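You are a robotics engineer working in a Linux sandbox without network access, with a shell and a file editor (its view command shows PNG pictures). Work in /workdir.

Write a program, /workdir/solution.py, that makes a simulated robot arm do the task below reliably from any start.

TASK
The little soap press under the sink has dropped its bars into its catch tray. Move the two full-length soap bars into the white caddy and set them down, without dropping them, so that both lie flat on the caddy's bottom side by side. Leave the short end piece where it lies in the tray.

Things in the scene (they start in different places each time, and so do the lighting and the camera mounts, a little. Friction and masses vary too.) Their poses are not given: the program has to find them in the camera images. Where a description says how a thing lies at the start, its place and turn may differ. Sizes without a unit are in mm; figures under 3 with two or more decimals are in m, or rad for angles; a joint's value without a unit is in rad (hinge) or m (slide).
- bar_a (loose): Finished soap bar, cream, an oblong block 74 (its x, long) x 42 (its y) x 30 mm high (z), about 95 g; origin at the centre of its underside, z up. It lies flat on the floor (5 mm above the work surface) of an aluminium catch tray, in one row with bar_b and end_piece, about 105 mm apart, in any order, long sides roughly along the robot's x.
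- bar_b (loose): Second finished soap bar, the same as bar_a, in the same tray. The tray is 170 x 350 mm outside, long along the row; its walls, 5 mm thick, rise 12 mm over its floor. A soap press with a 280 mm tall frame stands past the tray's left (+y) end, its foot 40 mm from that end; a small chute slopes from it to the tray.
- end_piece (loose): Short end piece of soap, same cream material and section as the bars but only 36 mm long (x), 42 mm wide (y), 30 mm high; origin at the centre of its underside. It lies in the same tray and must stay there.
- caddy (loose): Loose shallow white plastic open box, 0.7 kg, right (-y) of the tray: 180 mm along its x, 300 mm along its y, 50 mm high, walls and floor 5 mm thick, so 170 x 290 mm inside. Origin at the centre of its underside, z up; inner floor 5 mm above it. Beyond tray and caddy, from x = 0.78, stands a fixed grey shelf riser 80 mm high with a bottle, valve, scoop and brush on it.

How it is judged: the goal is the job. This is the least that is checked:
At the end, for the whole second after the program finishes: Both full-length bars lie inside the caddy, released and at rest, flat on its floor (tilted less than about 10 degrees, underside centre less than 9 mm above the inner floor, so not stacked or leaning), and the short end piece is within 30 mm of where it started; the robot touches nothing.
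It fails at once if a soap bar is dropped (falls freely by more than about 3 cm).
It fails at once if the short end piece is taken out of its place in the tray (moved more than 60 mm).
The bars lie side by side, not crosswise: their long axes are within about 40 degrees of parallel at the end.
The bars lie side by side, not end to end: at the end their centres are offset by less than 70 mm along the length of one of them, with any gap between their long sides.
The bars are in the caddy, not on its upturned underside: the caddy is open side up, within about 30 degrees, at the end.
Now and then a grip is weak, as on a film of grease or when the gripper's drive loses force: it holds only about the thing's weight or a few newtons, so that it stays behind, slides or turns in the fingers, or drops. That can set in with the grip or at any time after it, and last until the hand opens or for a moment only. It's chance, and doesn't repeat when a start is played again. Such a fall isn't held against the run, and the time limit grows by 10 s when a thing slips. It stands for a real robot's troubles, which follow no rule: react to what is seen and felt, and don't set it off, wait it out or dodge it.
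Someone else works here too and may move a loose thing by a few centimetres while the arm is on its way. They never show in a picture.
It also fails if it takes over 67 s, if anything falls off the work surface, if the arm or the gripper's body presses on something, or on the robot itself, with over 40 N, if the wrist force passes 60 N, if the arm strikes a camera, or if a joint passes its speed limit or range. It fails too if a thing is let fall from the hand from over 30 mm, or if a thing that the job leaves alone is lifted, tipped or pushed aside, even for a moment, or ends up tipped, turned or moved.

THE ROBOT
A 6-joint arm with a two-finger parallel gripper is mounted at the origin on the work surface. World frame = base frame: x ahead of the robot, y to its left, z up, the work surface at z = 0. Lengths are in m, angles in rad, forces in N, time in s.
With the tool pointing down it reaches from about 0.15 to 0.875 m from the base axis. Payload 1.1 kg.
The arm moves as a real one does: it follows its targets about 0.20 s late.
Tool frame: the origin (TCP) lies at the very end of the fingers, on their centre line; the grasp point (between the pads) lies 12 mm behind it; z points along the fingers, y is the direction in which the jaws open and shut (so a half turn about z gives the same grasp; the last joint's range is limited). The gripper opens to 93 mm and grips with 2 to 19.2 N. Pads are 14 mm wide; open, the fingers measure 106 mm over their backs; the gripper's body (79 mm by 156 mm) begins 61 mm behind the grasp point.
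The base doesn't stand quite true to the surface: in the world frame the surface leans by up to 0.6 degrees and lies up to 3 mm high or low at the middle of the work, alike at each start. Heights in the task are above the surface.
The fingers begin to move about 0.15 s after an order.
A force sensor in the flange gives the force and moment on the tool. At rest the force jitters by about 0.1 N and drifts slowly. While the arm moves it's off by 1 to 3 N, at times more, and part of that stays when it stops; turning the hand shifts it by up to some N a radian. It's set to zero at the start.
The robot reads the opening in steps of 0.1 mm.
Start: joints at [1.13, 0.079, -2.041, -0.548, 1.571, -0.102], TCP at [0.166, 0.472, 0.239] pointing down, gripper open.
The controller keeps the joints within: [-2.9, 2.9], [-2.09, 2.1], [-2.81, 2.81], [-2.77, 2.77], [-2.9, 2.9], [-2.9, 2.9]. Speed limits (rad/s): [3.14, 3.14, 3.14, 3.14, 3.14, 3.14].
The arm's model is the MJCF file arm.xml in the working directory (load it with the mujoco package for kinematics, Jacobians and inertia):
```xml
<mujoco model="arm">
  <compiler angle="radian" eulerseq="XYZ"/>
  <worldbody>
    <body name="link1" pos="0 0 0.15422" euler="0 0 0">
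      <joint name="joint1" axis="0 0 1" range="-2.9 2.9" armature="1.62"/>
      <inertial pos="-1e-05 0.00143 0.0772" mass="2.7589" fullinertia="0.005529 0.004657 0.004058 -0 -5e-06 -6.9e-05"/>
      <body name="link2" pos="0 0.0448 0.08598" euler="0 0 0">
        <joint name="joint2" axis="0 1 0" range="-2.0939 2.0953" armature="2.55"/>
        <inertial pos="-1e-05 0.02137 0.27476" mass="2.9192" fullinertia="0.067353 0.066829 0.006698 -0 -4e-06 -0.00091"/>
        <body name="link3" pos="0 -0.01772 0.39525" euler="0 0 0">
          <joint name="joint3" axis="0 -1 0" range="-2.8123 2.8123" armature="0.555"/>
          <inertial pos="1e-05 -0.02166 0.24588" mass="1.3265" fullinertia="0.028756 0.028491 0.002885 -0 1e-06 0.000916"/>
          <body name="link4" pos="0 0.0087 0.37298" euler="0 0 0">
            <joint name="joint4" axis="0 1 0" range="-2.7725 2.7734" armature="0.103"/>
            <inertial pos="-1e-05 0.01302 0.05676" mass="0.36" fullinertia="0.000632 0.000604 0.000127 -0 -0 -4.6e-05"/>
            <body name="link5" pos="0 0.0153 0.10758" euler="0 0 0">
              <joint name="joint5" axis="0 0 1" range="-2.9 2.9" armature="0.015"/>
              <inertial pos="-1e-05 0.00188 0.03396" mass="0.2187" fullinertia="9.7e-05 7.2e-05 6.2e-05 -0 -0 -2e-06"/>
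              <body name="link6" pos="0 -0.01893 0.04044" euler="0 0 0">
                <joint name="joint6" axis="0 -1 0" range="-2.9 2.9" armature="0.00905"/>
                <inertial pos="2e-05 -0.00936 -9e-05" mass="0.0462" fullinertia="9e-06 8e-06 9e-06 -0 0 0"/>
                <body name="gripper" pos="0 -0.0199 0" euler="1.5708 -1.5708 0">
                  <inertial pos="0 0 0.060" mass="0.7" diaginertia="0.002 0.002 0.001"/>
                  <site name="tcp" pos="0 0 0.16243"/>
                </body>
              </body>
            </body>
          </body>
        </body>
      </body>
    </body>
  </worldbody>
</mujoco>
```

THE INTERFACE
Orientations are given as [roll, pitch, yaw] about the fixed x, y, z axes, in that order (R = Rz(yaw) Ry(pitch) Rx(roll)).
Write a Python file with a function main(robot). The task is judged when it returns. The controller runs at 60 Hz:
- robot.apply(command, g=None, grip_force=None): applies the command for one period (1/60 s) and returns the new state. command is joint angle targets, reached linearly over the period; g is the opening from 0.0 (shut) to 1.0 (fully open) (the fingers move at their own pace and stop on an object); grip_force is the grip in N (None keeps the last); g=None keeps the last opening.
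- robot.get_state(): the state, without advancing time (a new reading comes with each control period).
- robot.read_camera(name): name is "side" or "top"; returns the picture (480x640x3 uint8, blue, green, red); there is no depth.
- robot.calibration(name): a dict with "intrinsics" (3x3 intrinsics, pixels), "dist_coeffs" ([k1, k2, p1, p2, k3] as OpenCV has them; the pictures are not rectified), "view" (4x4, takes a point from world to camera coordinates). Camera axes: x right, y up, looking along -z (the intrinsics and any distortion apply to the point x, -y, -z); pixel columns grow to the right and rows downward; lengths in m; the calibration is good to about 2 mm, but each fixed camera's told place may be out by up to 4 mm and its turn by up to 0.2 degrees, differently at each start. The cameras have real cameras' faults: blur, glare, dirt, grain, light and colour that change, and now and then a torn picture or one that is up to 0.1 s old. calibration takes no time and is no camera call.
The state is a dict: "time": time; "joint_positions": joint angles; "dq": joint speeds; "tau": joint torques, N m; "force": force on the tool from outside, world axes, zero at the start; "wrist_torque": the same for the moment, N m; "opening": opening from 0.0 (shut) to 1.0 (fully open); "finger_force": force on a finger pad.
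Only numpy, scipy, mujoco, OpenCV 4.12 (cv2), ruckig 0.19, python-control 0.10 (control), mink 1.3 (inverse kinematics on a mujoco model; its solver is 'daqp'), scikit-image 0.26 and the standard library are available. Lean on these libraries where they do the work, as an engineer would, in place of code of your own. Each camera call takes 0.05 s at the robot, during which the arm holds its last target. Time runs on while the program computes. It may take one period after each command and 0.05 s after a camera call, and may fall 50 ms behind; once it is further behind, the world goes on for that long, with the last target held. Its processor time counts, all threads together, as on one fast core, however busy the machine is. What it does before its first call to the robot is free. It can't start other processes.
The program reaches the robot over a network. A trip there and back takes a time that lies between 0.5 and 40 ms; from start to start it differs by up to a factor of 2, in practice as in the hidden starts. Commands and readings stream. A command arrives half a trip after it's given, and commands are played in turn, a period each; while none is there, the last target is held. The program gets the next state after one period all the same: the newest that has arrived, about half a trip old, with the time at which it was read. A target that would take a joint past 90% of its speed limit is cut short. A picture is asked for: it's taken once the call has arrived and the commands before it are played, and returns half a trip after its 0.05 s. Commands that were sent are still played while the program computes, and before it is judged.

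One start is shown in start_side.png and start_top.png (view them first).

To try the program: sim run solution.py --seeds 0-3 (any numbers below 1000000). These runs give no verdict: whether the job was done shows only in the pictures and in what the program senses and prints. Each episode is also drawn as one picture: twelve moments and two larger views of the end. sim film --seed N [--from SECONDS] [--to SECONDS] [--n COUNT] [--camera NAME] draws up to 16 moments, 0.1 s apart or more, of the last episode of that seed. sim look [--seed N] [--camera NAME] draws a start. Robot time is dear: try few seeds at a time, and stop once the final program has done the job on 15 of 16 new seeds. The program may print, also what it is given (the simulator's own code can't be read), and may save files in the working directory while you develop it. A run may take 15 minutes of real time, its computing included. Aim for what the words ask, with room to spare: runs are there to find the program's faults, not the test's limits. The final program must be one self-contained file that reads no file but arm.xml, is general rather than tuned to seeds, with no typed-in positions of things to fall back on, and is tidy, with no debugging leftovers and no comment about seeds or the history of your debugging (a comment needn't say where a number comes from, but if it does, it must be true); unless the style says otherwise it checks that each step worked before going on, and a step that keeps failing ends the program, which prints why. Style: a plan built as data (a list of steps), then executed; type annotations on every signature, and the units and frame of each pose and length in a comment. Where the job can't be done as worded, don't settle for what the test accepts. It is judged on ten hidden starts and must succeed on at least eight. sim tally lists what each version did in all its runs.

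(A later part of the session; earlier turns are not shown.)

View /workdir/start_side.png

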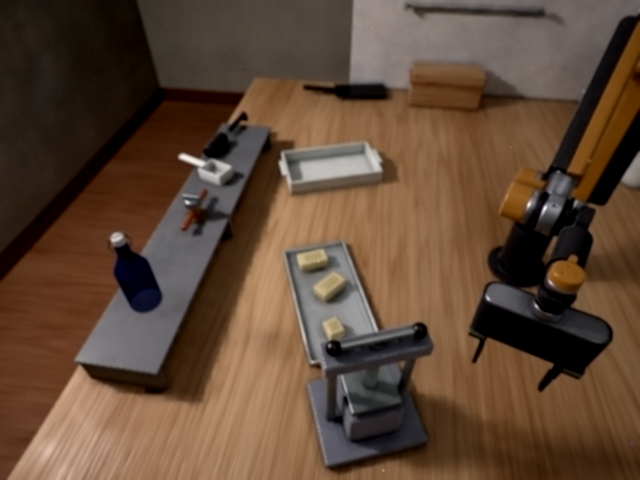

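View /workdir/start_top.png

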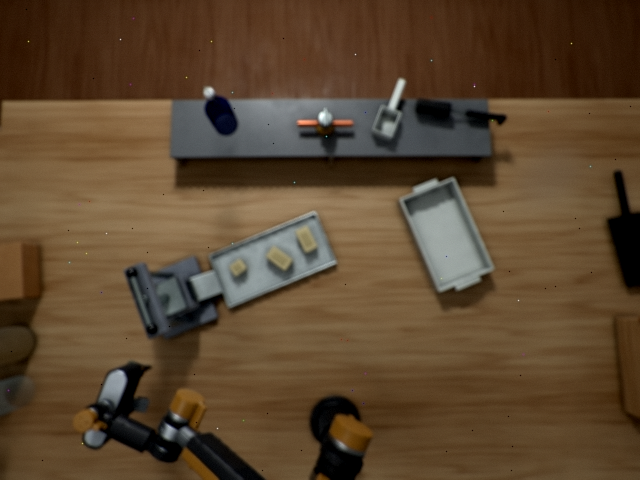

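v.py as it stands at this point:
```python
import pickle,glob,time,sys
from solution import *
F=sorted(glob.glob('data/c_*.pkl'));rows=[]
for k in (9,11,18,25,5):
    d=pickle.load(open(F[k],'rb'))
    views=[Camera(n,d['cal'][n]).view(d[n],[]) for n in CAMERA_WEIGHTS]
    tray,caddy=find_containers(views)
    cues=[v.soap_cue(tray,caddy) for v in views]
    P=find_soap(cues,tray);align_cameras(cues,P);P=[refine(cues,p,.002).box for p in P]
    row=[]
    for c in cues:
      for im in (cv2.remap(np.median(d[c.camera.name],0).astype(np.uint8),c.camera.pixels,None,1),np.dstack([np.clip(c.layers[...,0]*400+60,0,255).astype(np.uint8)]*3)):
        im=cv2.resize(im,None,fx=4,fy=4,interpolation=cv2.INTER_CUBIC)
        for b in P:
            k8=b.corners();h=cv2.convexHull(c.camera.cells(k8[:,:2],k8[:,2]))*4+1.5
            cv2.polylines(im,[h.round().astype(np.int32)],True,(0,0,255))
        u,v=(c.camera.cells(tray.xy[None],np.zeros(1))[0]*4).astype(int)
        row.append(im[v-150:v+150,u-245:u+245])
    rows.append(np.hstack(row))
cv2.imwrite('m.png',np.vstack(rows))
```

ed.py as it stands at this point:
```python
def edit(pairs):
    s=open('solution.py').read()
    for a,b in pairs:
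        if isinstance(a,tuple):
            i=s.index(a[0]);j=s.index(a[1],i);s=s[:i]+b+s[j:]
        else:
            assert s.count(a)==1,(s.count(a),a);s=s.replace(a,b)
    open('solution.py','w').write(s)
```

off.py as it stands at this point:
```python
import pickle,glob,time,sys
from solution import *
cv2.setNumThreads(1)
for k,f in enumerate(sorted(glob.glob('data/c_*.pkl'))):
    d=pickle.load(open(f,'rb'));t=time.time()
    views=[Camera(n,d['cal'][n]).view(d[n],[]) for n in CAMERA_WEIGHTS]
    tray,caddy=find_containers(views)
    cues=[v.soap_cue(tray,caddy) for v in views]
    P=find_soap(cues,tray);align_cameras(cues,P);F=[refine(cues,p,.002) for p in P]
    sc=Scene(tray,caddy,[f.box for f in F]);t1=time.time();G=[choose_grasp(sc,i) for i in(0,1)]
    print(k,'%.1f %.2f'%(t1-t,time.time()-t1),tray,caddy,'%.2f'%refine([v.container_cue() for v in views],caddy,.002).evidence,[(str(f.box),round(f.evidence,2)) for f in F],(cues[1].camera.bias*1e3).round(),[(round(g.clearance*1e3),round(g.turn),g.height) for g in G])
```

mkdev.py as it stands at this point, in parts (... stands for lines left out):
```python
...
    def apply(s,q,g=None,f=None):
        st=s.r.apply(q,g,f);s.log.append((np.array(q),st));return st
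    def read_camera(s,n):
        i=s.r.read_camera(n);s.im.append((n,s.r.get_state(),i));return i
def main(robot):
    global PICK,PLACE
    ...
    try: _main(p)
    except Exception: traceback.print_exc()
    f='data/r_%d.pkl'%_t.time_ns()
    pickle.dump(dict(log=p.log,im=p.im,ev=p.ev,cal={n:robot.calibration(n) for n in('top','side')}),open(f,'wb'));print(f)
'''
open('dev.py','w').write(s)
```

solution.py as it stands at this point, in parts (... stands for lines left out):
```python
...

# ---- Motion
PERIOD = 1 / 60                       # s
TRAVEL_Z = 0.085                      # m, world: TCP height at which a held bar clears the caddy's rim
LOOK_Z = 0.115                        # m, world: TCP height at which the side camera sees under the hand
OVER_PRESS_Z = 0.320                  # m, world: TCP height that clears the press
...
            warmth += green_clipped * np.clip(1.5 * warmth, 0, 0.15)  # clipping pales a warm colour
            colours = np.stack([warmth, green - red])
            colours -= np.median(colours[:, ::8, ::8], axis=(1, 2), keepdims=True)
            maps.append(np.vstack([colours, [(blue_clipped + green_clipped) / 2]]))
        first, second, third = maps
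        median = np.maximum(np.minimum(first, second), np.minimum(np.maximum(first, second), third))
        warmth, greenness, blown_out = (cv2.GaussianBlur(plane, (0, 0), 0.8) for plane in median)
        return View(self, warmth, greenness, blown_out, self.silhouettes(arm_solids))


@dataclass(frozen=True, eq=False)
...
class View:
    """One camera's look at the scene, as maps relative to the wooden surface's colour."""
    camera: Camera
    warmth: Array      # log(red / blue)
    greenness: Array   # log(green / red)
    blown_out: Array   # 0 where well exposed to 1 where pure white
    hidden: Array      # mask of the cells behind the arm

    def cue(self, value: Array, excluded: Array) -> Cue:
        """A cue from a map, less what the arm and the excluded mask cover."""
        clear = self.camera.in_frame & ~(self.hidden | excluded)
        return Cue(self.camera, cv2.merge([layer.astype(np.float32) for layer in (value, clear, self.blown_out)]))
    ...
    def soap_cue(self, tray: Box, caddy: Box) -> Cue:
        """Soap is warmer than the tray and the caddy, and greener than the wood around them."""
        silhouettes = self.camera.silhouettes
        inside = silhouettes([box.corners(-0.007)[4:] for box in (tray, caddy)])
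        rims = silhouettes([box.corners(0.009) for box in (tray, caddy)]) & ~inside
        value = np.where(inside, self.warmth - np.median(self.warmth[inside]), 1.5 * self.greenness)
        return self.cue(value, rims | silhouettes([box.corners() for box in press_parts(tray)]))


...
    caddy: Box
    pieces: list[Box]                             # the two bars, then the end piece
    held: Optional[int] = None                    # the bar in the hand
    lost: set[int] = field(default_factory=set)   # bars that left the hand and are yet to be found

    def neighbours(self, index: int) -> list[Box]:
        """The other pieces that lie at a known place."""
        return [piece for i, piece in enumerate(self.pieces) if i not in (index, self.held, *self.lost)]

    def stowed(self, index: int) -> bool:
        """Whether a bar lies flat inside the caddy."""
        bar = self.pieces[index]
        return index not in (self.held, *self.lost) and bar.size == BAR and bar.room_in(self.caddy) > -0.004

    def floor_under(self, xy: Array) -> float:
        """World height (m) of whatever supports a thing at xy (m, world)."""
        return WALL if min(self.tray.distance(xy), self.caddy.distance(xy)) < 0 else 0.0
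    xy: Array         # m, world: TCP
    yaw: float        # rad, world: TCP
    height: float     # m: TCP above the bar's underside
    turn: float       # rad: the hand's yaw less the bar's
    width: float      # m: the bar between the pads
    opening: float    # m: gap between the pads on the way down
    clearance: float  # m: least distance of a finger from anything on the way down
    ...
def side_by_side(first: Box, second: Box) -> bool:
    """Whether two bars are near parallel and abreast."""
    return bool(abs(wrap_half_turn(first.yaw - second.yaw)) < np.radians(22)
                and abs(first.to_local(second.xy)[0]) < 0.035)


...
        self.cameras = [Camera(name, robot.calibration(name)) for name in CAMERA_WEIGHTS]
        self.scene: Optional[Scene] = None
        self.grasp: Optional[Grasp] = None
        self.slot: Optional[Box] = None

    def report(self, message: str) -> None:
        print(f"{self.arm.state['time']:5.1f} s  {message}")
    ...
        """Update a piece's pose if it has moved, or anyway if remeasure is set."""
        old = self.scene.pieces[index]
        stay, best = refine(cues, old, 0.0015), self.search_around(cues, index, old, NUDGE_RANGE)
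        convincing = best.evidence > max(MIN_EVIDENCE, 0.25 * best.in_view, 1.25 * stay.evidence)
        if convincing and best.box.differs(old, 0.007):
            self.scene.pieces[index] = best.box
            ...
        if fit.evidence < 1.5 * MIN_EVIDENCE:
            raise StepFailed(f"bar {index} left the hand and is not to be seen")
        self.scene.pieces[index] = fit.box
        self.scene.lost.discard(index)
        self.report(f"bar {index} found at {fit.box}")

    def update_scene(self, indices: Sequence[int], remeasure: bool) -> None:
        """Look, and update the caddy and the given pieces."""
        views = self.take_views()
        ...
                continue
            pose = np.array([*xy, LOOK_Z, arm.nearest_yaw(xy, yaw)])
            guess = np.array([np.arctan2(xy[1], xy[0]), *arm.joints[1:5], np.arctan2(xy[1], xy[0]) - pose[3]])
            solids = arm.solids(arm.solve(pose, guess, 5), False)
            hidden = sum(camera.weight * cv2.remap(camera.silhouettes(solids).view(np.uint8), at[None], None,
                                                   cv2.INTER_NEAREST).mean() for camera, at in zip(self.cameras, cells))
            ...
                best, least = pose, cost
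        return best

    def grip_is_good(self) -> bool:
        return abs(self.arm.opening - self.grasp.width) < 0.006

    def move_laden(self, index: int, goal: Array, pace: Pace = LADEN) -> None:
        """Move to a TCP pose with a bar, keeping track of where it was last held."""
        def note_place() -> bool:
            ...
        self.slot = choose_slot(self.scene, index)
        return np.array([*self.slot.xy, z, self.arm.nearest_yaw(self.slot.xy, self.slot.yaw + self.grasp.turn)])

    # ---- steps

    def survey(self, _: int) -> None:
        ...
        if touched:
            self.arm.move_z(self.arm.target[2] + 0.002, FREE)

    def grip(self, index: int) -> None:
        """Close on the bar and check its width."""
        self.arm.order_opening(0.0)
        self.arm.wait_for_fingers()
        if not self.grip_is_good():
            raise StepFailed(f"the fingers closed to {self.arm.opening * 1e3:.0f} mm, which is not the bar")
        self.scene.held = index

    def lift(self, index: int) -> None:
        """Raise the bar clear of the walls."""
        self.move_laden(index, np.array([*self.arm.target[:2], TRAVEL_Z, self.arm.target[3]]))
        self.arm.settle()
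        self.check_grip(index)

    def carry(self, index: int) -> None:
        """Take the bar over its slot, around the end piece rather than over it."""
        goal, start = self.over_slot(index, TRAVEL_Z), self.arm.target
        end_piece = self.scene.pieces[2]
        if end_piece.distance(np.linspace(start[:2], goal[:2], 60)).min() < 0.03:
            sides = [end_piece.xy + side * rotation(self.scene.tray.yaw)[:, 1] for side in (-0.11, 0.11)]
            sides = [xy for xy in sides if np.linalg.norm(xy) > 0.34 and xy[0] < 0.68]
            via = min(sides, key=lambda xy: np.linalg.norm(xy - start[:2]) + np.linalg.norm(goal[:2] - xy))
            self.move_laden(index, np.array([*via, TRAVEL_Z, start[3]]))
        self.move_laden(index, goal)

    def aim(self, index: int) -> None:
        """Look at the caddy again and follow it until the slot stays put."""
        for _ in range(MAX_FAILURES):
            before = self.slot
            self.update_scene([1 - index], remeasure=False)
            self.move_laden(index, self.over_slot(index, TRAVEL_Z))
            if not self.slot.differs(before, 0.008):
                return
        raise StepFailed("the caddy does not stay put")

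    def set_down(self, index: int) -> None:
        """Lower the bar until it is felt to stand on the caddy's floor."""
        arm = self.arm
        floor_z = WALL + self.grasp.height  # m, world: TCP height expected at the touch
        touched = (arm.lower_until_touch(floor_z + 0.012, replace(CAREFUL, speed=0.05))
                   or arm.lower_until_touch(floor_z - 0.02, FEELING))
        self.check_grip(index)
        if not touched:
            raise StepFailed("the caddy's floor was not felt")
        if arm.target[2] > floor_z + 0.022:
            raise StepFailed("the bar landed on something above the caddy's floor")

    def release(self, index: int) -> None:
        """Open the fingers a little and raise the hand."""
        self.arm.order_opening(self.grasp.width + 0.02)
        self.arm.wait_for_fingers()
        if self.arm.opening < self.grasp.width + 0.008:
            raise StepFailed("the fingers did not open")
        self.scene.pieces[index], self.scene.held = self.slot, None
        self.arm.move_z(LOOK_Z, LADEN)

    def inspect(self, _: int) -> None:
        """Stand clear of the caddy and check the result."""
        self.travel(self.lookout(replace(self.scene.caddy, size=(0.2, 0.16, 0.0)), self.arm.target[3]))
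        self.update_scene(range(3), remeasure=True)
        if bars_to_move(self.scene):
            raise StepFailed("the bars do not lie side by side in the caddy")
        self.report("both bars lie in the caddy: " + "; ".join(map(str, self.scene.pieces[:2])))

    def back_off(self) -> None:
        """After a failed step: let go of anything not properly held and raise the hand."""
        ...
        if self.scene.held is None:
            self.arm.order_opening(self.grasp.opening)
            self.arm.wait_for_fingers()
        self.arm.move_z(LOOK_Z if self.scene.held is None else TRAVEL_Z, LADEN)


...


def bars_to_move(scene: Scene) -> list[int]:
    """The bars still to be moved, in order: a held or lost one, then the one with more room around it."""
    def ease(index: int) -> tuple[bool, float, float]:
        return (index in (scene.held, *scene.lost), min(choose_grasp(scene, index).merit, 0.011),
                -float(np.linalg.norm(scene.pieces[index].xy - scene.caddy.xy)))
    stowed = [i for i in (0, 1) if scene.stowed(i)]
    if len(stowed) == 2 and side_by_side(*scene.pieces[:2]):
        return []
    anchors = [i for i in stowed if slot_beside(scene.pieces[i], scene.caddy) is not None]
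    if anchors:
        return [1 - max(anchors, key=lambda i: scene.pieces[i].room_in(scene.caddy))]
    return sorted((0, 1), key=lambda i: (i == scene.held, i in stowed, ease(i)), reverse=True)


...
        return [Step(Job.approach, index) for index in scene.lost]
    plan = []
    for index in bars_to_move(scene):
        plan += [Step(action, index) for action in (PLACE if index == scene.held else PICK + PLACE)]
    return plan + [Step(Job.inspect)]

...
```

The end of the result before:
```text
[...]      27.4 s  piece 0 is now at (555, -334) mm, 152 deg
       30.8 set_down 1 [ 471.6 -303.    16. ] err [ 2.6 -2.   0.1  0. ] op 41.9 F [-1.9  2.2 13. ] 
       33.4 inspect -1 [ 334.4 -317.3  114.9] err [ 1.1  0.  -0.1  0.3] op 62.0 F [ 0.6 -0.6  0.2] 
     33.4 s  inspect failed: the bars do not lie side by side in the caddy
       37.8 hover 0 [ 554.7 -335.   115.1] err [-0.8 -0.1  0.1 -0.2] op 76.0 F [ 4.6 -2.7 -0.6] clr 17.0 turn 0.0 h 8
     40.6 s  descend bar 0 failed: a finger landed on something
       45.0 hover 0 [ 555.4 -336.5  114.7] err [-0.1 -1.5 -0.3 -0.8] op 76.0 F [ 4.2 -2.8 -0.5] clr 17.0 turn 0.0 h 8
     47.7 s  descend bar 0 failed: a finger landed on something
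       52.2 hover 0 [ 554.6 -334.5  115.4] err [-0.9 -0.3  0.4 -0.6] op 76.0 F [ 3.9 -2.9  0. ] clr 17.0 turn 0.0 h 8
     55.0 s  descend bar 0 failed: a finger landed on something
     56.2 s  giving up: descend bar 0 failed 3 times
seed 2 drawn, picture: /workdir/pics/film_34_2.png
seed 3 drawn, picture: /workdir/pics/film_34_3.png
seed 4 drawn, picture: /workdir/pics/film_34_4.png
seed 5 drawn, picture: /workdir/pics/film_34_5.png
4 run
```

```bash
cd /workdir; ls -la data/r_*; cat > v.py <<'E'
import glob,pickle,numpy as np,cv2,struct,re
f=sorted(glob.glob('data/r_*'),key=lambda f:len(open(f,'rb').read()))[-1]
b=open(f,'rb').read();key=struct.pack('<I',921600)
I=[];i=0
while True:
    i=b.find(b'B'+key,i)
    if i<0 or i+921605>len(b):break
    I.append(np.frombuffer(b[i+5:i+921605],np.uint8).reshape(480,640,3));i+=921605
print(f,len(I));np.save('data/s5.npy',I)
up=lambda x:cv2.resize(x,None,fx=2.4,fy=2.4,interpolation=cv2.INTER_CUBIC)
cv2.imwrite('m.png',np.vstack([np.hstack([up(I[6*k][170:330,370:530]),up(I[6*k+2][170:330,370:530]),up(I[6*k+1][90:250,260:420]),up(I[6*k+3][90:250,260:420])]) for k in (4,6,7,8)]))
E
python v.py
```

View /workdir/m.png

```text
-rw-r--r-- 1 agent agent 45069897 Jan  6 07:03 data/r_1799218987277165802.pkl
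-rw-r--r-- 1 agent agent 56267952 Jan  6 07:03 data/r_1799219000988798505.pkl
-rw-r--r-- 1 agent agent 50647672 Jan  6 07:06 data/r_1799219167371214651.pkl
-rw-r--r-- 1 agent agent 50655185 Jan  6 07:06 data/r_1799219168622432344.pkl
-rw-r--r-- 1 agent agent 61935411 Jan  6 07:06 data/r_1799219189060226895.pkl
-rw-r--r-- 1 agent agent 67108864 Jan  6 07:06 data/r_1799219199004246493.pkl
data/r_1799219199004246493.pkl 71
```

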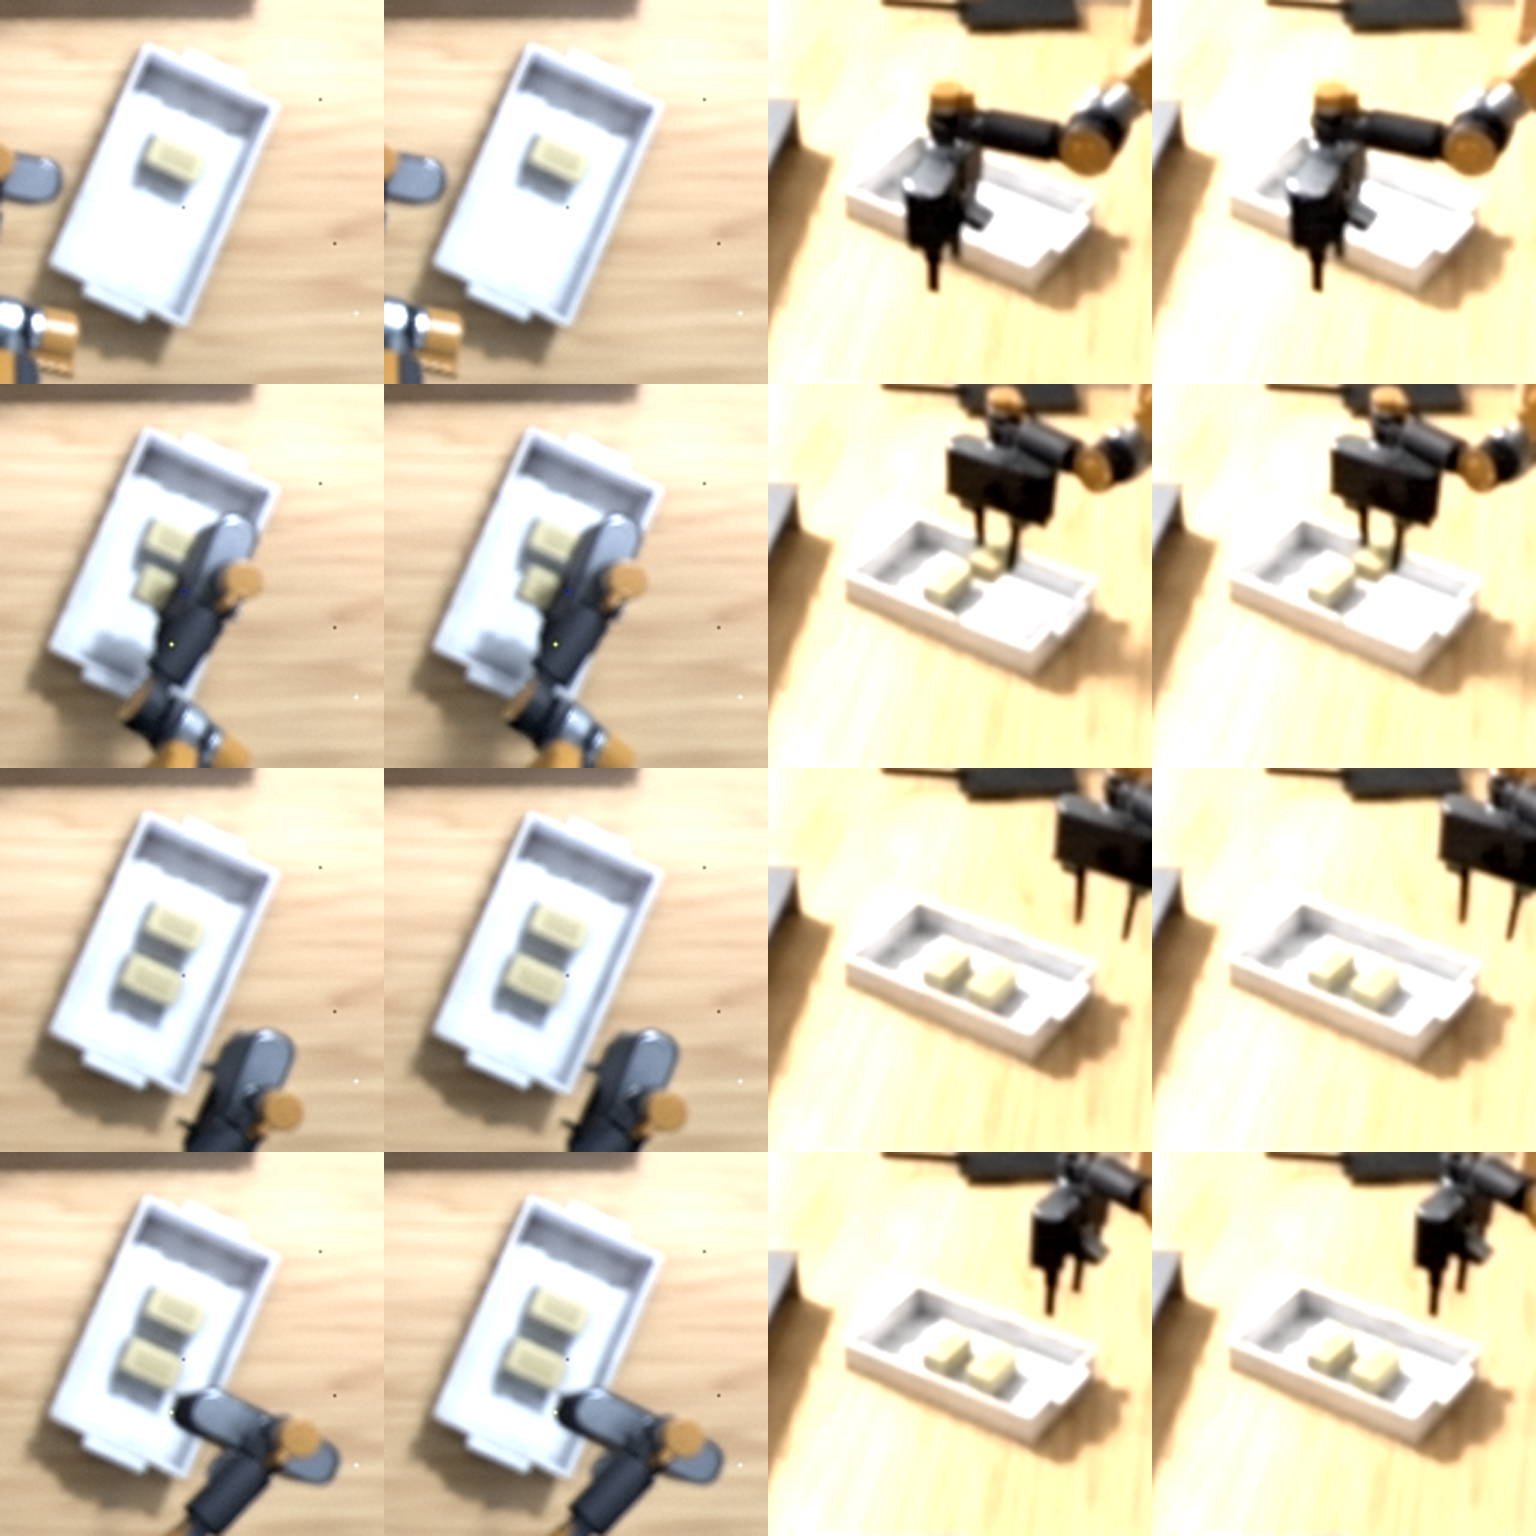

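```bash
cd /workdir; mv data/r_1799219199004246493.pkl data/trunc.bin; cat > v.py <<'E'
import glob,pickle
from solution import *
I=np.load('data/s5.npy');d=pickle.load(open(sorted(glob.glob('data/c_*'))[5],'rb'))
cams=[Camera(n,d['cal'][n]) for n in CAMERA_WEIGHTS]
tray=Box(TRAY,np.array([.514,.207]),np.radians(99));caddy=Box(CADDY,np.array([.503,-.317]),np.radians(155))
rows=[]
for k in (6,7):
    cues=[c.view(I[6*k+j:6*k+6:2],[]).soap_cue(tray,caddy) for j,c in enumerate(cams)]
    B=[Box(BAR,np.array([.555,-.334]),np.radians(152),WALL),Box(BAR,np.array([.538,-.334]),np.radians(65),WALL)]
    for b in B:
        for cs in(cues,cues[:1],cues[1:]):
            f=refine(cs,b,.0015);print(k,f.box,round(f.evidence,2),round(f.in_view,2))
    row=[]
    for c in cues:
      for im in (c.layers[...,0]*400+100,c.layers[...,1]*(1-c.layers[...,2]*.7)*255):
        im=cv2.resize(np.dstack([np.clip(im,0,255).astype(np.uint8)]*3),None,fx=4,fy=4)
        for b in B:
            k8=b.corners();cv2.polylines(im,[(cv2.convexHull(c.camera.cells(k8[:,:2],k8[:,2]))*4+1.5).round().astype(np.int32)],True,(0,0,255))
        u,v=(c.camera.cells(caddy.xy[None],np.zeros(1)+.03)[0]*4).astype(int);row.append(im[v-240:v+240,u-240:u+240])
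    rows.append(np.hstack(row))
cv2.imwrite('m.png',np.vstack(rows))
E
python v.py
```

View /workdir/m.png

```text
6 (555, -338) mm, 149 deg 0.3 0.75
6 (555, -338) mm, 150 deg 0.39 0.79
6 (552, -334) mm, 152 deg 0.13 0.67
6 (537, -335) mm, 71 deg 0.25 0.73
6 (537, -335) mm, 69 deg 0.35 0.88
6 (540, -331) mm, 72 deg 0.09 0.41
7 (556, -336) mm, 154 deg 0.21 0.69
7 (557, -333) mm, 159 deg 0.27 0.69
7 (553, -335) mm, 151 deg 0.11 0.68
7 (536, -332) mm, 66 deg 0.22 0.65
7 (535, -333) mm, 66 deg 0.35 0.78
7 (542, -330) mm, 58 deg 0.05 0.34
```

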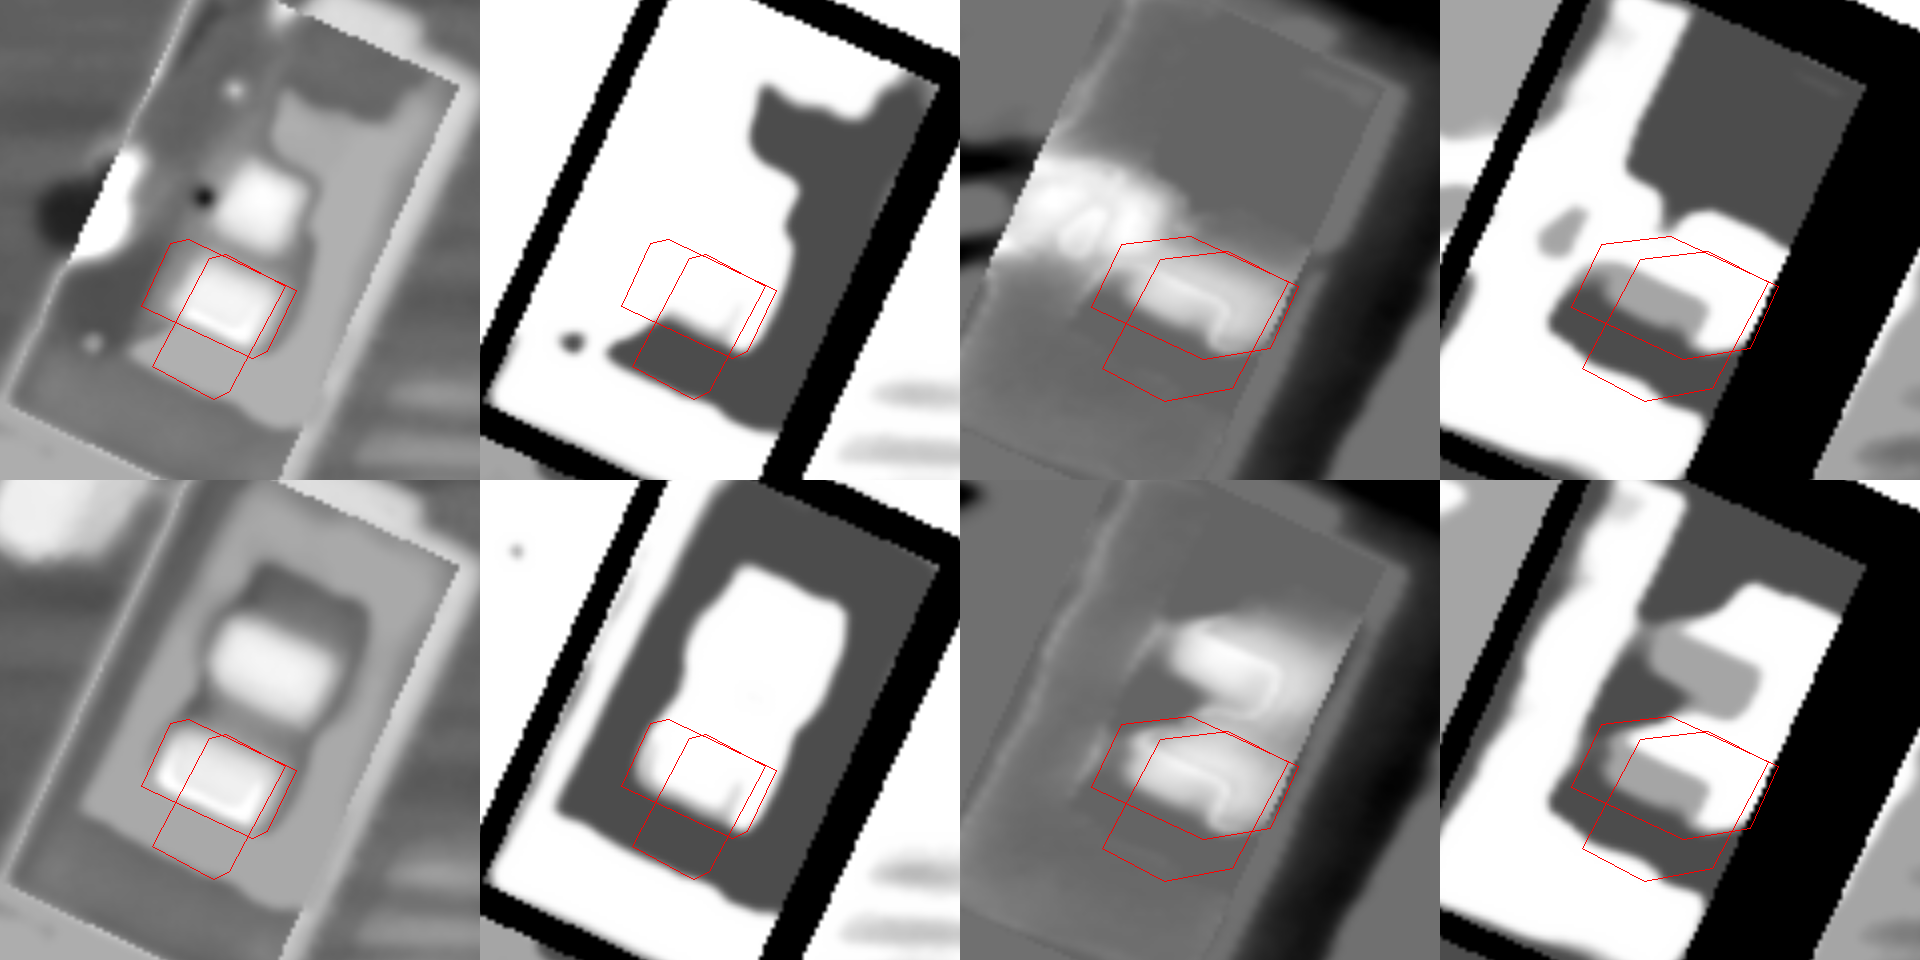

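```bash
cd /workdir; python - <<'E'
from ed import edit
edit([
("            maps.append(np.vstack([colours, [(blue_clipped + green_clipped) / 2]]))","            maps.append(np.vstack([colours, [blue_clipped, (blue_clipped + green_clipped) / 2]]))"),
("""        warmth, greenness, blown_out = (cv2.GaussianBlur(plane, (0, 0), 0.8) for plane in median)
        return View(self, warmth, greenness, blown_out, self.silhouettes(arm_solids))
""","""        return View(self, *(cv2.GaussianBlur(plane, (0, 0), 0.8) for plane in median), self.silhouettes(arm_solids))
"""),
(("    warmth: Array      # log","    def cue(self"),'''    warmth: Array        # log(red / blue)
    greenness: Array     # log(green / red)
    blue_clipped: Array  # 0 to 1
    blown_out: Array     # 0 where well exposed to 1 where pure white
    hidden: Array        # mask of the cells behind the arm

'''),
("""        value = np.where(inside, self.warmth - np.median(self.warmth[inside]), 1.5 * self.greenness)
""","""        unclipped = 1 - self.blue_clipped  # clipping makes a bluish floor look warmer than it is
        value = 1.5 * self.greenness
        for box in (tray, caddy):
            opening = silhouettes([box.corners(-0.007)[4:]])
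            floor = opening & ~self.hidden & (unclipped > 0.9)
            level = np.median(self.warmth[floor if floor.sum() > 2000 else opening])
            value = np.where(opening, np.maximum(self.warmth - level, 0) * unclipped, value)
            rims &= ~opening
"""),
("""        inside = silhouettes([box.corners(-0.007)[4:] for box in (tray, caddy)])
        rims = silhouettes([box.corners(0.009) for box in (tray, caddy)]) & ~inside
""","""        rims = silhouettes([box.corners(0.009) for box in (tray, caddy)])
"""),
("TRAVEL_Z = 0.085                      # m, world: TCP height at which a held bar clears the caddy's rim",
 "CARRY_Z = 0.082                       # m, world: underside of a carried bar, well over the caddy's rim"),
("""    lost: set[int] = field(default_factory=set)   # bars that left the hand and are yet to be found
""","""    lost: set[int] = field(default_factory=set)   # bars that left the hand and are yet to be found
    fallen: set[int] = field(default_factory=set)  # bars that fell, so may not lie flat
"""),
(("    def stowed(","    def floor_under"),'''    def stowed(self, index: int) -> bool:
        """Whether a bar is in the caddy and needs no setting down."""
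        return index not in (self.held, *self.lost, *self.fallen) and self.pieces[index].room_in(self.caddy) > -0.005

'''),
("""    turn: float       # rad: the hand's yaw less the bar's
""","""    turn: float       # rad: the hand's yaw less the bar's, give or take half turns
"""),
("""                and abs(first.to_local(second.xy)[0]) < 0.035)""","""                and abs(first.to_local(second.xy)[0]) < 0.04)"""),
("""        self.slot: Optional[Box] = None
""","""        self.in_hand = np.zeros(2)       # m: the held bar's centre, along and across the hand's yaw
        self.slot: Optional[Box] = None  # where the held bar is to lie
        self.slot_seen_clear = False     # whether that place has been checked from a lookout
"""),
("1.25 * stay.evidence)","(1.08 if remeasure else 1.35) * stay.evidence)"),
("""        self.scene.lost.discard(index)
""","""        self.scene.lost.discard(index)
        if choose_grasp(self.scene, index).clearance > 0.004:  # else it stays, if it is in the caddy
            self.scene.fallen.add(index)
"""),
("solids = arm.solids(arm.solve(pose, guess, 5), False)","solids = arm.solids(arm.solve(pose, guess, 5), self.scene.held is not None)"),
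(("    def grip_is_good","    def move_laden"),'''    def caddy_lookout(self) -> Array:
        """A TCP pose from which the arm leaves the middle of the caddy in view."""
        return self.lookout(replace(self.scene.caddy, size=(0.2, 0.16, 0.0)), self.arm.target[3])

    def rise(self, index: int) -> None:
        """Take the held bar straight to the carrying height."""
        self.move_laden(index, np.array([*self.arm.target[:2], CARRY_Z + self.grasp.height, self.arm.target[3]]))

'''),
(("    def move_laden","    # ---- steps"),'''    def move_laden(self, index: int, goal: Array) -> None:
        """Move to a TCP pose with a bar, keeping track of where it was last held."""
        def note_place() -> bool:
            if self.arm.opening > self.grasp.width - 0.002:
                x, y, _, yaw = self.arm.pose
                self.scene.pieces[index] = self.scene.pieces[index].at(np.array([x, y, yaw - self.grasp.turn]))
            return False
        self.arm.move(goal, LADEN, note_place)
        self.check_grip(index)

    def check_grip(self, index: int) -> None:
        """Fail if the fingers have closed further than a bar allows."""
        if self.arm.opening < BAR[2] - 0.005:
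            self.scene.held = None
            self.scene.lost.add(index)
            raise StepFailed("the bar slipped out of the hand")

    def over_slot(self, index: int) -> Array:
        """Choose the held bar's slot; returns the TCP pose that carries the bar over it."""
        self.slot = choose_slot(self.scene, index)
        yaw = self.arm.nearest_yaw(self.slot.xy, self.slot.yaw + self.grasp.turn)
        return np.array([*(self.slot.xy - rotation(yaw) @ self.in_hand), CARRY_Z + self.grasp.height, yaw])

'''),
(("    def grip(self","    def release("),'''    def grip(self, index: int) -> None:
        """Close on the bar and check its width."""
        arm = self.arm
        arm.order_opening(0.0)
        arm.wait_for_fingers()
        if abs(arm.opening - self.grasp.width) > 0.006:
            raise StepFailed(f"the fingers closed to {arm.opening * 1e3:.0f} mm, which is not a bar lying flat")
        self.in_hand = (self.scene.pieces[index].xy - arm.target[:2]) @ rotation(arm.target[3]) * (1, 0)
        self.slot_seen_clear = False
        self.scene.held = index
        self.scene.fallen.discard(index)

    def lift(self, index: int) -> None:
        """Raise the bar clear of the walls and check that it came along."""
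        self.rise(index)
        self.arm.settle()
        self.check_grip(index)

    def review(self, index: int) -> None:
        """Hold the bar aside and get a clear view into the caddy."""
        self.move_laden(index, self.caddy_lookout())
        self.update_scene([1 - index], remeasure=True)
        self.slot_seen_clear = True

    def carry(self, index: int) -> None:
        """Take the bar over its slot, around the end piece rather than over it."""
        goal, start = self.over_slot(index), self.arm.target
        end_piece = self.scene.pieces[2]
        if end_piece.distance(np.linspace(start[:2], goal[:2], 60)).min() < 0.03:
            sides = [end_piece.xy + side * rotation(self.scene.tray.yaw)[:, 1] for side in (-0.11, 0.11)]
            sides = [xy for xy in sides if np.linalg.norm(xy) > 0.34 and xy[0] < 0.68]
            via = min(sides, key=lambda xy: np.linalg.norm(xy - start[:2]) + np.linalg.norm(goal[:2] - xy))
            self.move_laden(index, np.array([*via, *start[2:]]))
        self.move_laden(index, goal)

    def aim(self, index: int) -> None:
        """Look at the caddy again and follow it until the slot stays put."""
        scene, other = self.scene, 1 - index
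        for _ in range(MAX_FAILURES):
            slot, neighbour = self.slot, scene.caddy.to_local(scene.pieces[other].xy)
            watch = scene.stowed(other) and not self.slot_seen_clear
            self.update_scene([other] if watch else [], remeasure=False)
            if watch and np.linalg.norm(scene.caddy.to_local(scene.pieces[other].xy) - neighbour) > 1e-4:
                self.review(index)  # the hand hides much from here, so a clear view has the last word
            self.move_laden(index, self.over_slot(index))
            if not self.slot.differs(slot, 0.008):
                return
        raise StepFailed("the caddy does not stay put")

    def set_down(self, index: int) -> None:
        """Lower the bar until it is felt to stand on the caddy's floor."""
        arm = self.arm
        floor_z = WALL + self.grasp.height  # m, world: TCP height expected at the touch
        arm.settle()
        touched = (arm.lower_until_touch(floor_z + 0.012, replace(CAREFUL, speed=0.05))
                   or arm.lower_until_touch(floor_z - 0.02, FEELING))
        self.check_grip(index)
        if not touched:
            raise StepFailed("the caddy's floor was not felt")
        # Over a slot known to be clear, an early touch means that the bar hangs low in the fingers.
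        if arm.target[2] - floor_z > (0.032 if self.slot_seen_clear else 0.016):
            raise StepFailed("the bar touched something above the caddy's floor")

'''),
("        self.travel(self.lookout(replace(self.scene.caddy, size=(0.2, 0.16, 0.0)), self.arm.target[3]))","        self.travel(self.caddy_lookout())"),
("self.arm.move_z(LOOK_Z if self.scene.held is None else TRAVEL_Z, LADEN)","self.arm.move_z(LOOK_Z, LADEN)"),
("""(PLACE if index == scene.held else PICK + PLACE)]""","""((Job.review,) if index == scene.held else PICK) + PLACE]"""),
("""    return sorted((0, 1), key=lambda i: (i == scene.held, i in stowed, ease(i)), reverse=True)""",
"""    return sorted((0, 1), key=urgency, reverse=True)"""),
(("    \"\"\"The bars still to be moved","    stowed = ["),'''    """The bars still to be moved: a held one first, then one in the caddy's way, then the easier one."""
    def urgency(index: int) -> tuple[bool, bool, float, float]:
        xy = scene.pieces[index].xy
        return (index == scene.held, bool(scene.caddy.distance(xy) < 0), min(choose_grasp(scene, index).merit, 0.011),
                -float(np.linalg.norm(xy - scene.caddy.xy)))
'''),
(("    def rise(self","    def move_laden"),""),
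("        self.rise(index)\n","        self.move_laden(index, np.array([*self.arm.target[:2], CARRY_Z + self.grasp.height, self.arm.target[3]]))\n"),
])
s=open('mkdev.py').read()
s=s.replace("s.im.append((n,s.r.get_state(),i))","s.im.append((n,s.r.get_state(),i))").replace("pickle.dump(dict(log=p.log,im=p.im,","pickle.dump(dict(log=p.log,im=p.im[:66],")
open('mkdev.py','w').write(s)
E
python v.py; OMP_NUM_THREADS=1 python off.py | cut -c1-220
```

View /workdir/m.png

```text
6 (557, -336) mm, 157 deg 0.18 0.72
6 (557, -336) mm, 159 deg 0.23 0.75
6 (553, -335) mm, 151 deg 0.12 0.68
6 (538, -331) mm, 72 deg 0.25 0.72
6 (537, -331) mm, 70 deg 0.34 0.89
6 (540, -332) mm, 72 deg 0.08 0.41
7 (558, -336) mm, 156 deg 0.14 0.67
7 (559, -333) mm, 159 deg 0.17 0.67
7 (554, -338) mm, 145 deg 0.11 0.68
7 (536, -331) mm, 66 deg 0.27 0.66
7 (535, -331) mm, 65 deg 0.42 0.83
7 (542, -330) mm, 58 deg 0.05 0.34
0 0.8 0.11 (616, 292) mm, 115 deg (612, -184) mm, 126 deg 0.71 [('(623, 286) mm, 1 deg', 0.67), ('(583, 375) mm, 167 deg', 0.68), ('(653, 198) mm, 94 deg', 0.63)] [-1.  0.] [(15, 0, 0.008), (17, 0, 0.008)]
1 0.9 0.09 (585, 254) mm, 74 deg (581, -233) mm, 37 deg 0.71 [('(584, 350) mm, 83 deg', 0.69), ('(590, 244) mm, 168 deg', 0.69), ('(564, 158) mm, 81 deg', 0.68)] [1. 0.] [(17, 0, 0.017), (17, 0, 0.008)]
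2 0.8 0.08 (544, 174) mm, 75 deg (575, -309) mm, 103 deg 0.69 [('(554, 185) mm, 6 deg', 0.44), ('(525, 95) mm, 34 deg', 0.5), ('(581, 269) mm, 58 deg', 0.61)] [-5. -0.] [(17, 0, 0.008), (17, 0, 0.008)]
3 0.8 0.09 (526, 357) mm, 84 deg (525, -272) mm, 103 deg 0.67 [('(544, 458) mm, 133 deg', 0.68), ('(523, 252) mm, 176 deg', 0.62), ('(528, 354) mm, 84 deg', 0.65)] [ 1. -5.] [(17, 0, 0.008), (17, 0, 0.008)]
4 0.7 0.09 (535, 330) mm, 90 deg (584, -310) mm, 157 deg 0.75 [('(522, 247) mm, 170 deg', 0.67), ('(525, 425) mm, 134 deg', 0.66), ('(546, 332) mm, 88 deg', 0.64)] [-1.  3.] [(17, 0, 0.008), (17, 0, 0.008)]
5 0.8 0.08 (515, 206) mm, 99 deg (503, -317) mm, 155 deg 0.50 [('(521, 98) mm, 180 deg', 0.59), ('(504, 189) mm, 168 deg', 0.6), ('(496, 314) mm, 106 deg', 0.51)] [ 1. -3.] [(15, 0, 0.008), (17, 0, 0.008)]
6 0.8 0.07 (524, 183) mm, 82 deg (553, -205) mm, 157 deg 0.70 [('(538, 164) mm, 179 deg', 0.65), ('(547, 279) mm, 29 deg', 0.64), ('(526, 75) mm, 71 deg', 0.65)] [2. 1.] [(17, 0, 0.008), (17, 0, 0.008)]
7 0.7 0.07 (432, 235) mm, 62 deg (598, -146) mm, 115 deg 0.69 [('(490, 321) mm, 162 deg', 0.69), ('(445, 237) mm, 108 deg', 0.7), ('(381, 149) mm, 66 deg', 0.66)] [3. 0.] [(17, 0, 0.008), (17, 0, 0.008)]
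8 0.8 0.09 (419, 226) mm, 98 deg (467, -272) mm, 101 deg 0.70 [('(414, 292) mm, 3 deg', 0.7), ('(423, 203) mm, 4 deg', 0.69), ('(446, 121) mm, 92 deg', 0.68)] [-1. -4.] [(17, 0, 0.008), (16, 0, 0.008)]
9 0.8 0.10 (456, 117) mm, 74 deg (548, -235) mm, 4 deg 0.56 [('(432, 18) mm, 170 deg', 0.39), ('(470, 115) mm, 111 deg', 0.43), ('(474, 224) mm, 87 deg', 0.49)] [-4.  1.] [(17, 0, 0.008), (17, 0, 0.008)]
10 0.8 0.10 (481, 144) mm, 60 deg (453, -237) mm, 152 deg 0.74 [('(489, 141) mm, 163 deg', 0.68), ('(527, 232) mm, 4 deg', 0.69), ('(429, 49) mm, 76 deg', 0.68)] [0. 2.] [(17, 0, 0.008), (17, 0, 0.008)]
11 0.7 0.08 (474, 146) mm, 81 deg (474, -318) mm, 11 deg 0.19 [('(488, 218) mm, 0 deg', 0.58), ('(458, 57) mm, 78 deg', 0.35), ('(492, 142) mm, 91 deg', 0.59)] [ 5. -4.] [(13, 0, 0.008), (17, 0, 0.008)]
12 0.8 0.08 (579, 213) mm, 106 deg (515, -282) mm, 6 deg 0.64 [('(571, 209) mm, 36 deg', 0.67), ('(553, 309) mm, 17 deg', 0.6), ('(601, 106) mm, 105 deg', 0.65)] [-3. -3.] [(17, 0, 0.008), (17, 0, 0.008)]
13 0.7 0.09 (440, 214) mm, 81 deg (582, -242) mm, 113 deg 0.65 [('(422, 122) mm, 13 deg', 0.64), ('(450, 221) mm, 157 deg', 0.66), ('(458, 322) mm, 101 deg', 0.64)] [-1.  0.] [(17, 0, 0.008), (17, 0, 0.008)]
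14 0.8 0.09 (456, 229) mm, 65 deg (619, -217) mm, 115 deg 0.69 [('(429, 146) mm, 142 deg', 0.65), ('(509, 313) mm, 46 deg', 0.64), ('(469, 226) mm, 64 deg', 0.64)] [ 0. -0.] [(17, 0, 0.008), (17, 0, 0.008)]
15 0.8 0.09 (515, 323) mm, 119 deg (521, -343) mm, 158 deg 0.59 [('(529, 306) mm, 38 deg', 0.67), ('(455, 397) mm, 112 deg', 0.71), ('(570, 229) mm, 110 deg', 0.63)] [ 1. -2.] [(17, 0, 0.008), (17, 0, 0.008)]
16 0.9 0.10 (507, 342) mm, 116 deg (483, -370) mm, 169 deg 0.64 [('(450, 435) mm, 32 deg', 0.66), ('(547, 274) mm, 41 deg', 0.62), ('(493, 340) mm, 132 deg', 0.64)] [ 2. -2.] [(15, 0, 0.008), (17, 0, 0.008)]
17 0.8 0.09 (530, 298) mm, 80 deg (459, -151) mm, 76 deg 0.72 [('(552, 401) mm, 21 deg', 0.7), ('(513, 195) mm, 149 deg', 0.69), ('(527, 305) mm, 81 deg', 0.68)] [ 2. -4.] [(17, 0, 0.008), (17, 0, 0.008)]
18 0.8 0.07 (517, 275) mm, 101 deg (478, -314) mm, 146 deg 0.54 [('(510, 349) mm, 19 deg', 0.41), ('(517, 172) mm, 87 deg', 0.33), ('(514, 270) mm, 72 deg', 0.37)] [3. 1.] [(16, 0, 0.008), (15, 0, 0.008)]
19 0.8 0.10 (602, 249) mm, 89 deg (508, -258) mm, 70 deg 0.67 [('(593, 143) mm, 4 deg', 0.67), ('(618, 331) mm, 174 deg', 0.68), ('(611, 244) mm, 76 deg', 0.67)] [ 4. -6.] [(17, 0, 0.008), (17, 0, 0.008)]
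20 0.8 0.10 (473, 276) mm, 77 deg (404, -277) mm, 46 deg 0.71 [('(476, 257) mm, 0 deg', 0.63), ('(472, 355) mm, 169 deg', 0.65), ('(453, 177) mm, 83 deg', 0.62)] [-4. -4.] [(15, 0, 0.008), (17, 0, 0.008)]
21 0.8 0.09 (580, 278) mm, 105 deg (421, -210) mm, 179 deg 0.70 [('(572, 378) mm, 115 deg', 0.68), ('(572, 282) mm, 12 deg', 0.68), ('(605, 172) mm, 117 deg', 0.66)] [ 1. -0.] [(16, 0, 0.008), (15, 0, 0.008)]
22 0.8 0.09 (594, 264) mm, 90 deg (436, -288) mm, 84 deg 0.68 [('(586, 155) mm, 162 deg', 0.7), ('(611, 263) mm, 177 deg', 0.7), ('(595, 368) mm, 98 deg', 0.7)] [0. 0.] [(15, 0, 0.008), (17, 0, 0.008)]
23 0.8 0.09 (552, 293) mm, 83 deg (614, -328) mm, 54 deg 0.67 [('(557, 193) mm, 106 deg', 0.66), ('(570, 404) mm, 176 deg', 0.67), ('(558, 293) mm, 76 deg', 0.65)] [-1. -0.] [(17, 0, 0.008), (13, 0, 0.008)]
24 0.7 0.09 (453, 284) mm, 82 deg (465, -341) mm, 21 deg 0.68 [('(462, 283) mm, 171 deg', 0.7), ('(445, 206) mm, 174 deg', 0.7), ('(480, 379) mm, 82 deg', 0.71)] [ 3. -7.] [(13, 0, 0.008), (13, 0, 0.008)]
25 0.9 0.09 (539, 364) mm, 126 deg (432, -199) mm, 54 deg 0.59 [('(601, 288) mm, 52 deg', 0.53), ('(498, 438) mm, 43 deg', 0.51), ('(546, 368) mm, 51 deg', 0.47)] [ 3. -0.] [(17, 0, 0.008), (17, 0, 0.008)]
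26 0.7 0.09 (521, 98) mm, 97 deg (464, -234) mm, 178 deg 0.69 [('(540, 82) mm, 4 deg', 0.66), ('(516, 191) mm, 165 deg', 0.56), ('(520, -10) mm, 100 deg', 0.63)] [0. 0.] [(17, 0, 0.008), (17, 0, 0.008)]
27 0.8 0.09 (540, 168) mm, 85 deg (569, -270) mm, 18 deg 0.64 [('(522, 76) mm, 144 deg', 0.66), ('(562, 277) mm, 164 deg', 0.59), ('(536, 174) mm, 81 deg', 0.66)] [-3.  2.] [(17, 0, 0.008), (15, 0, 0.008)]
```

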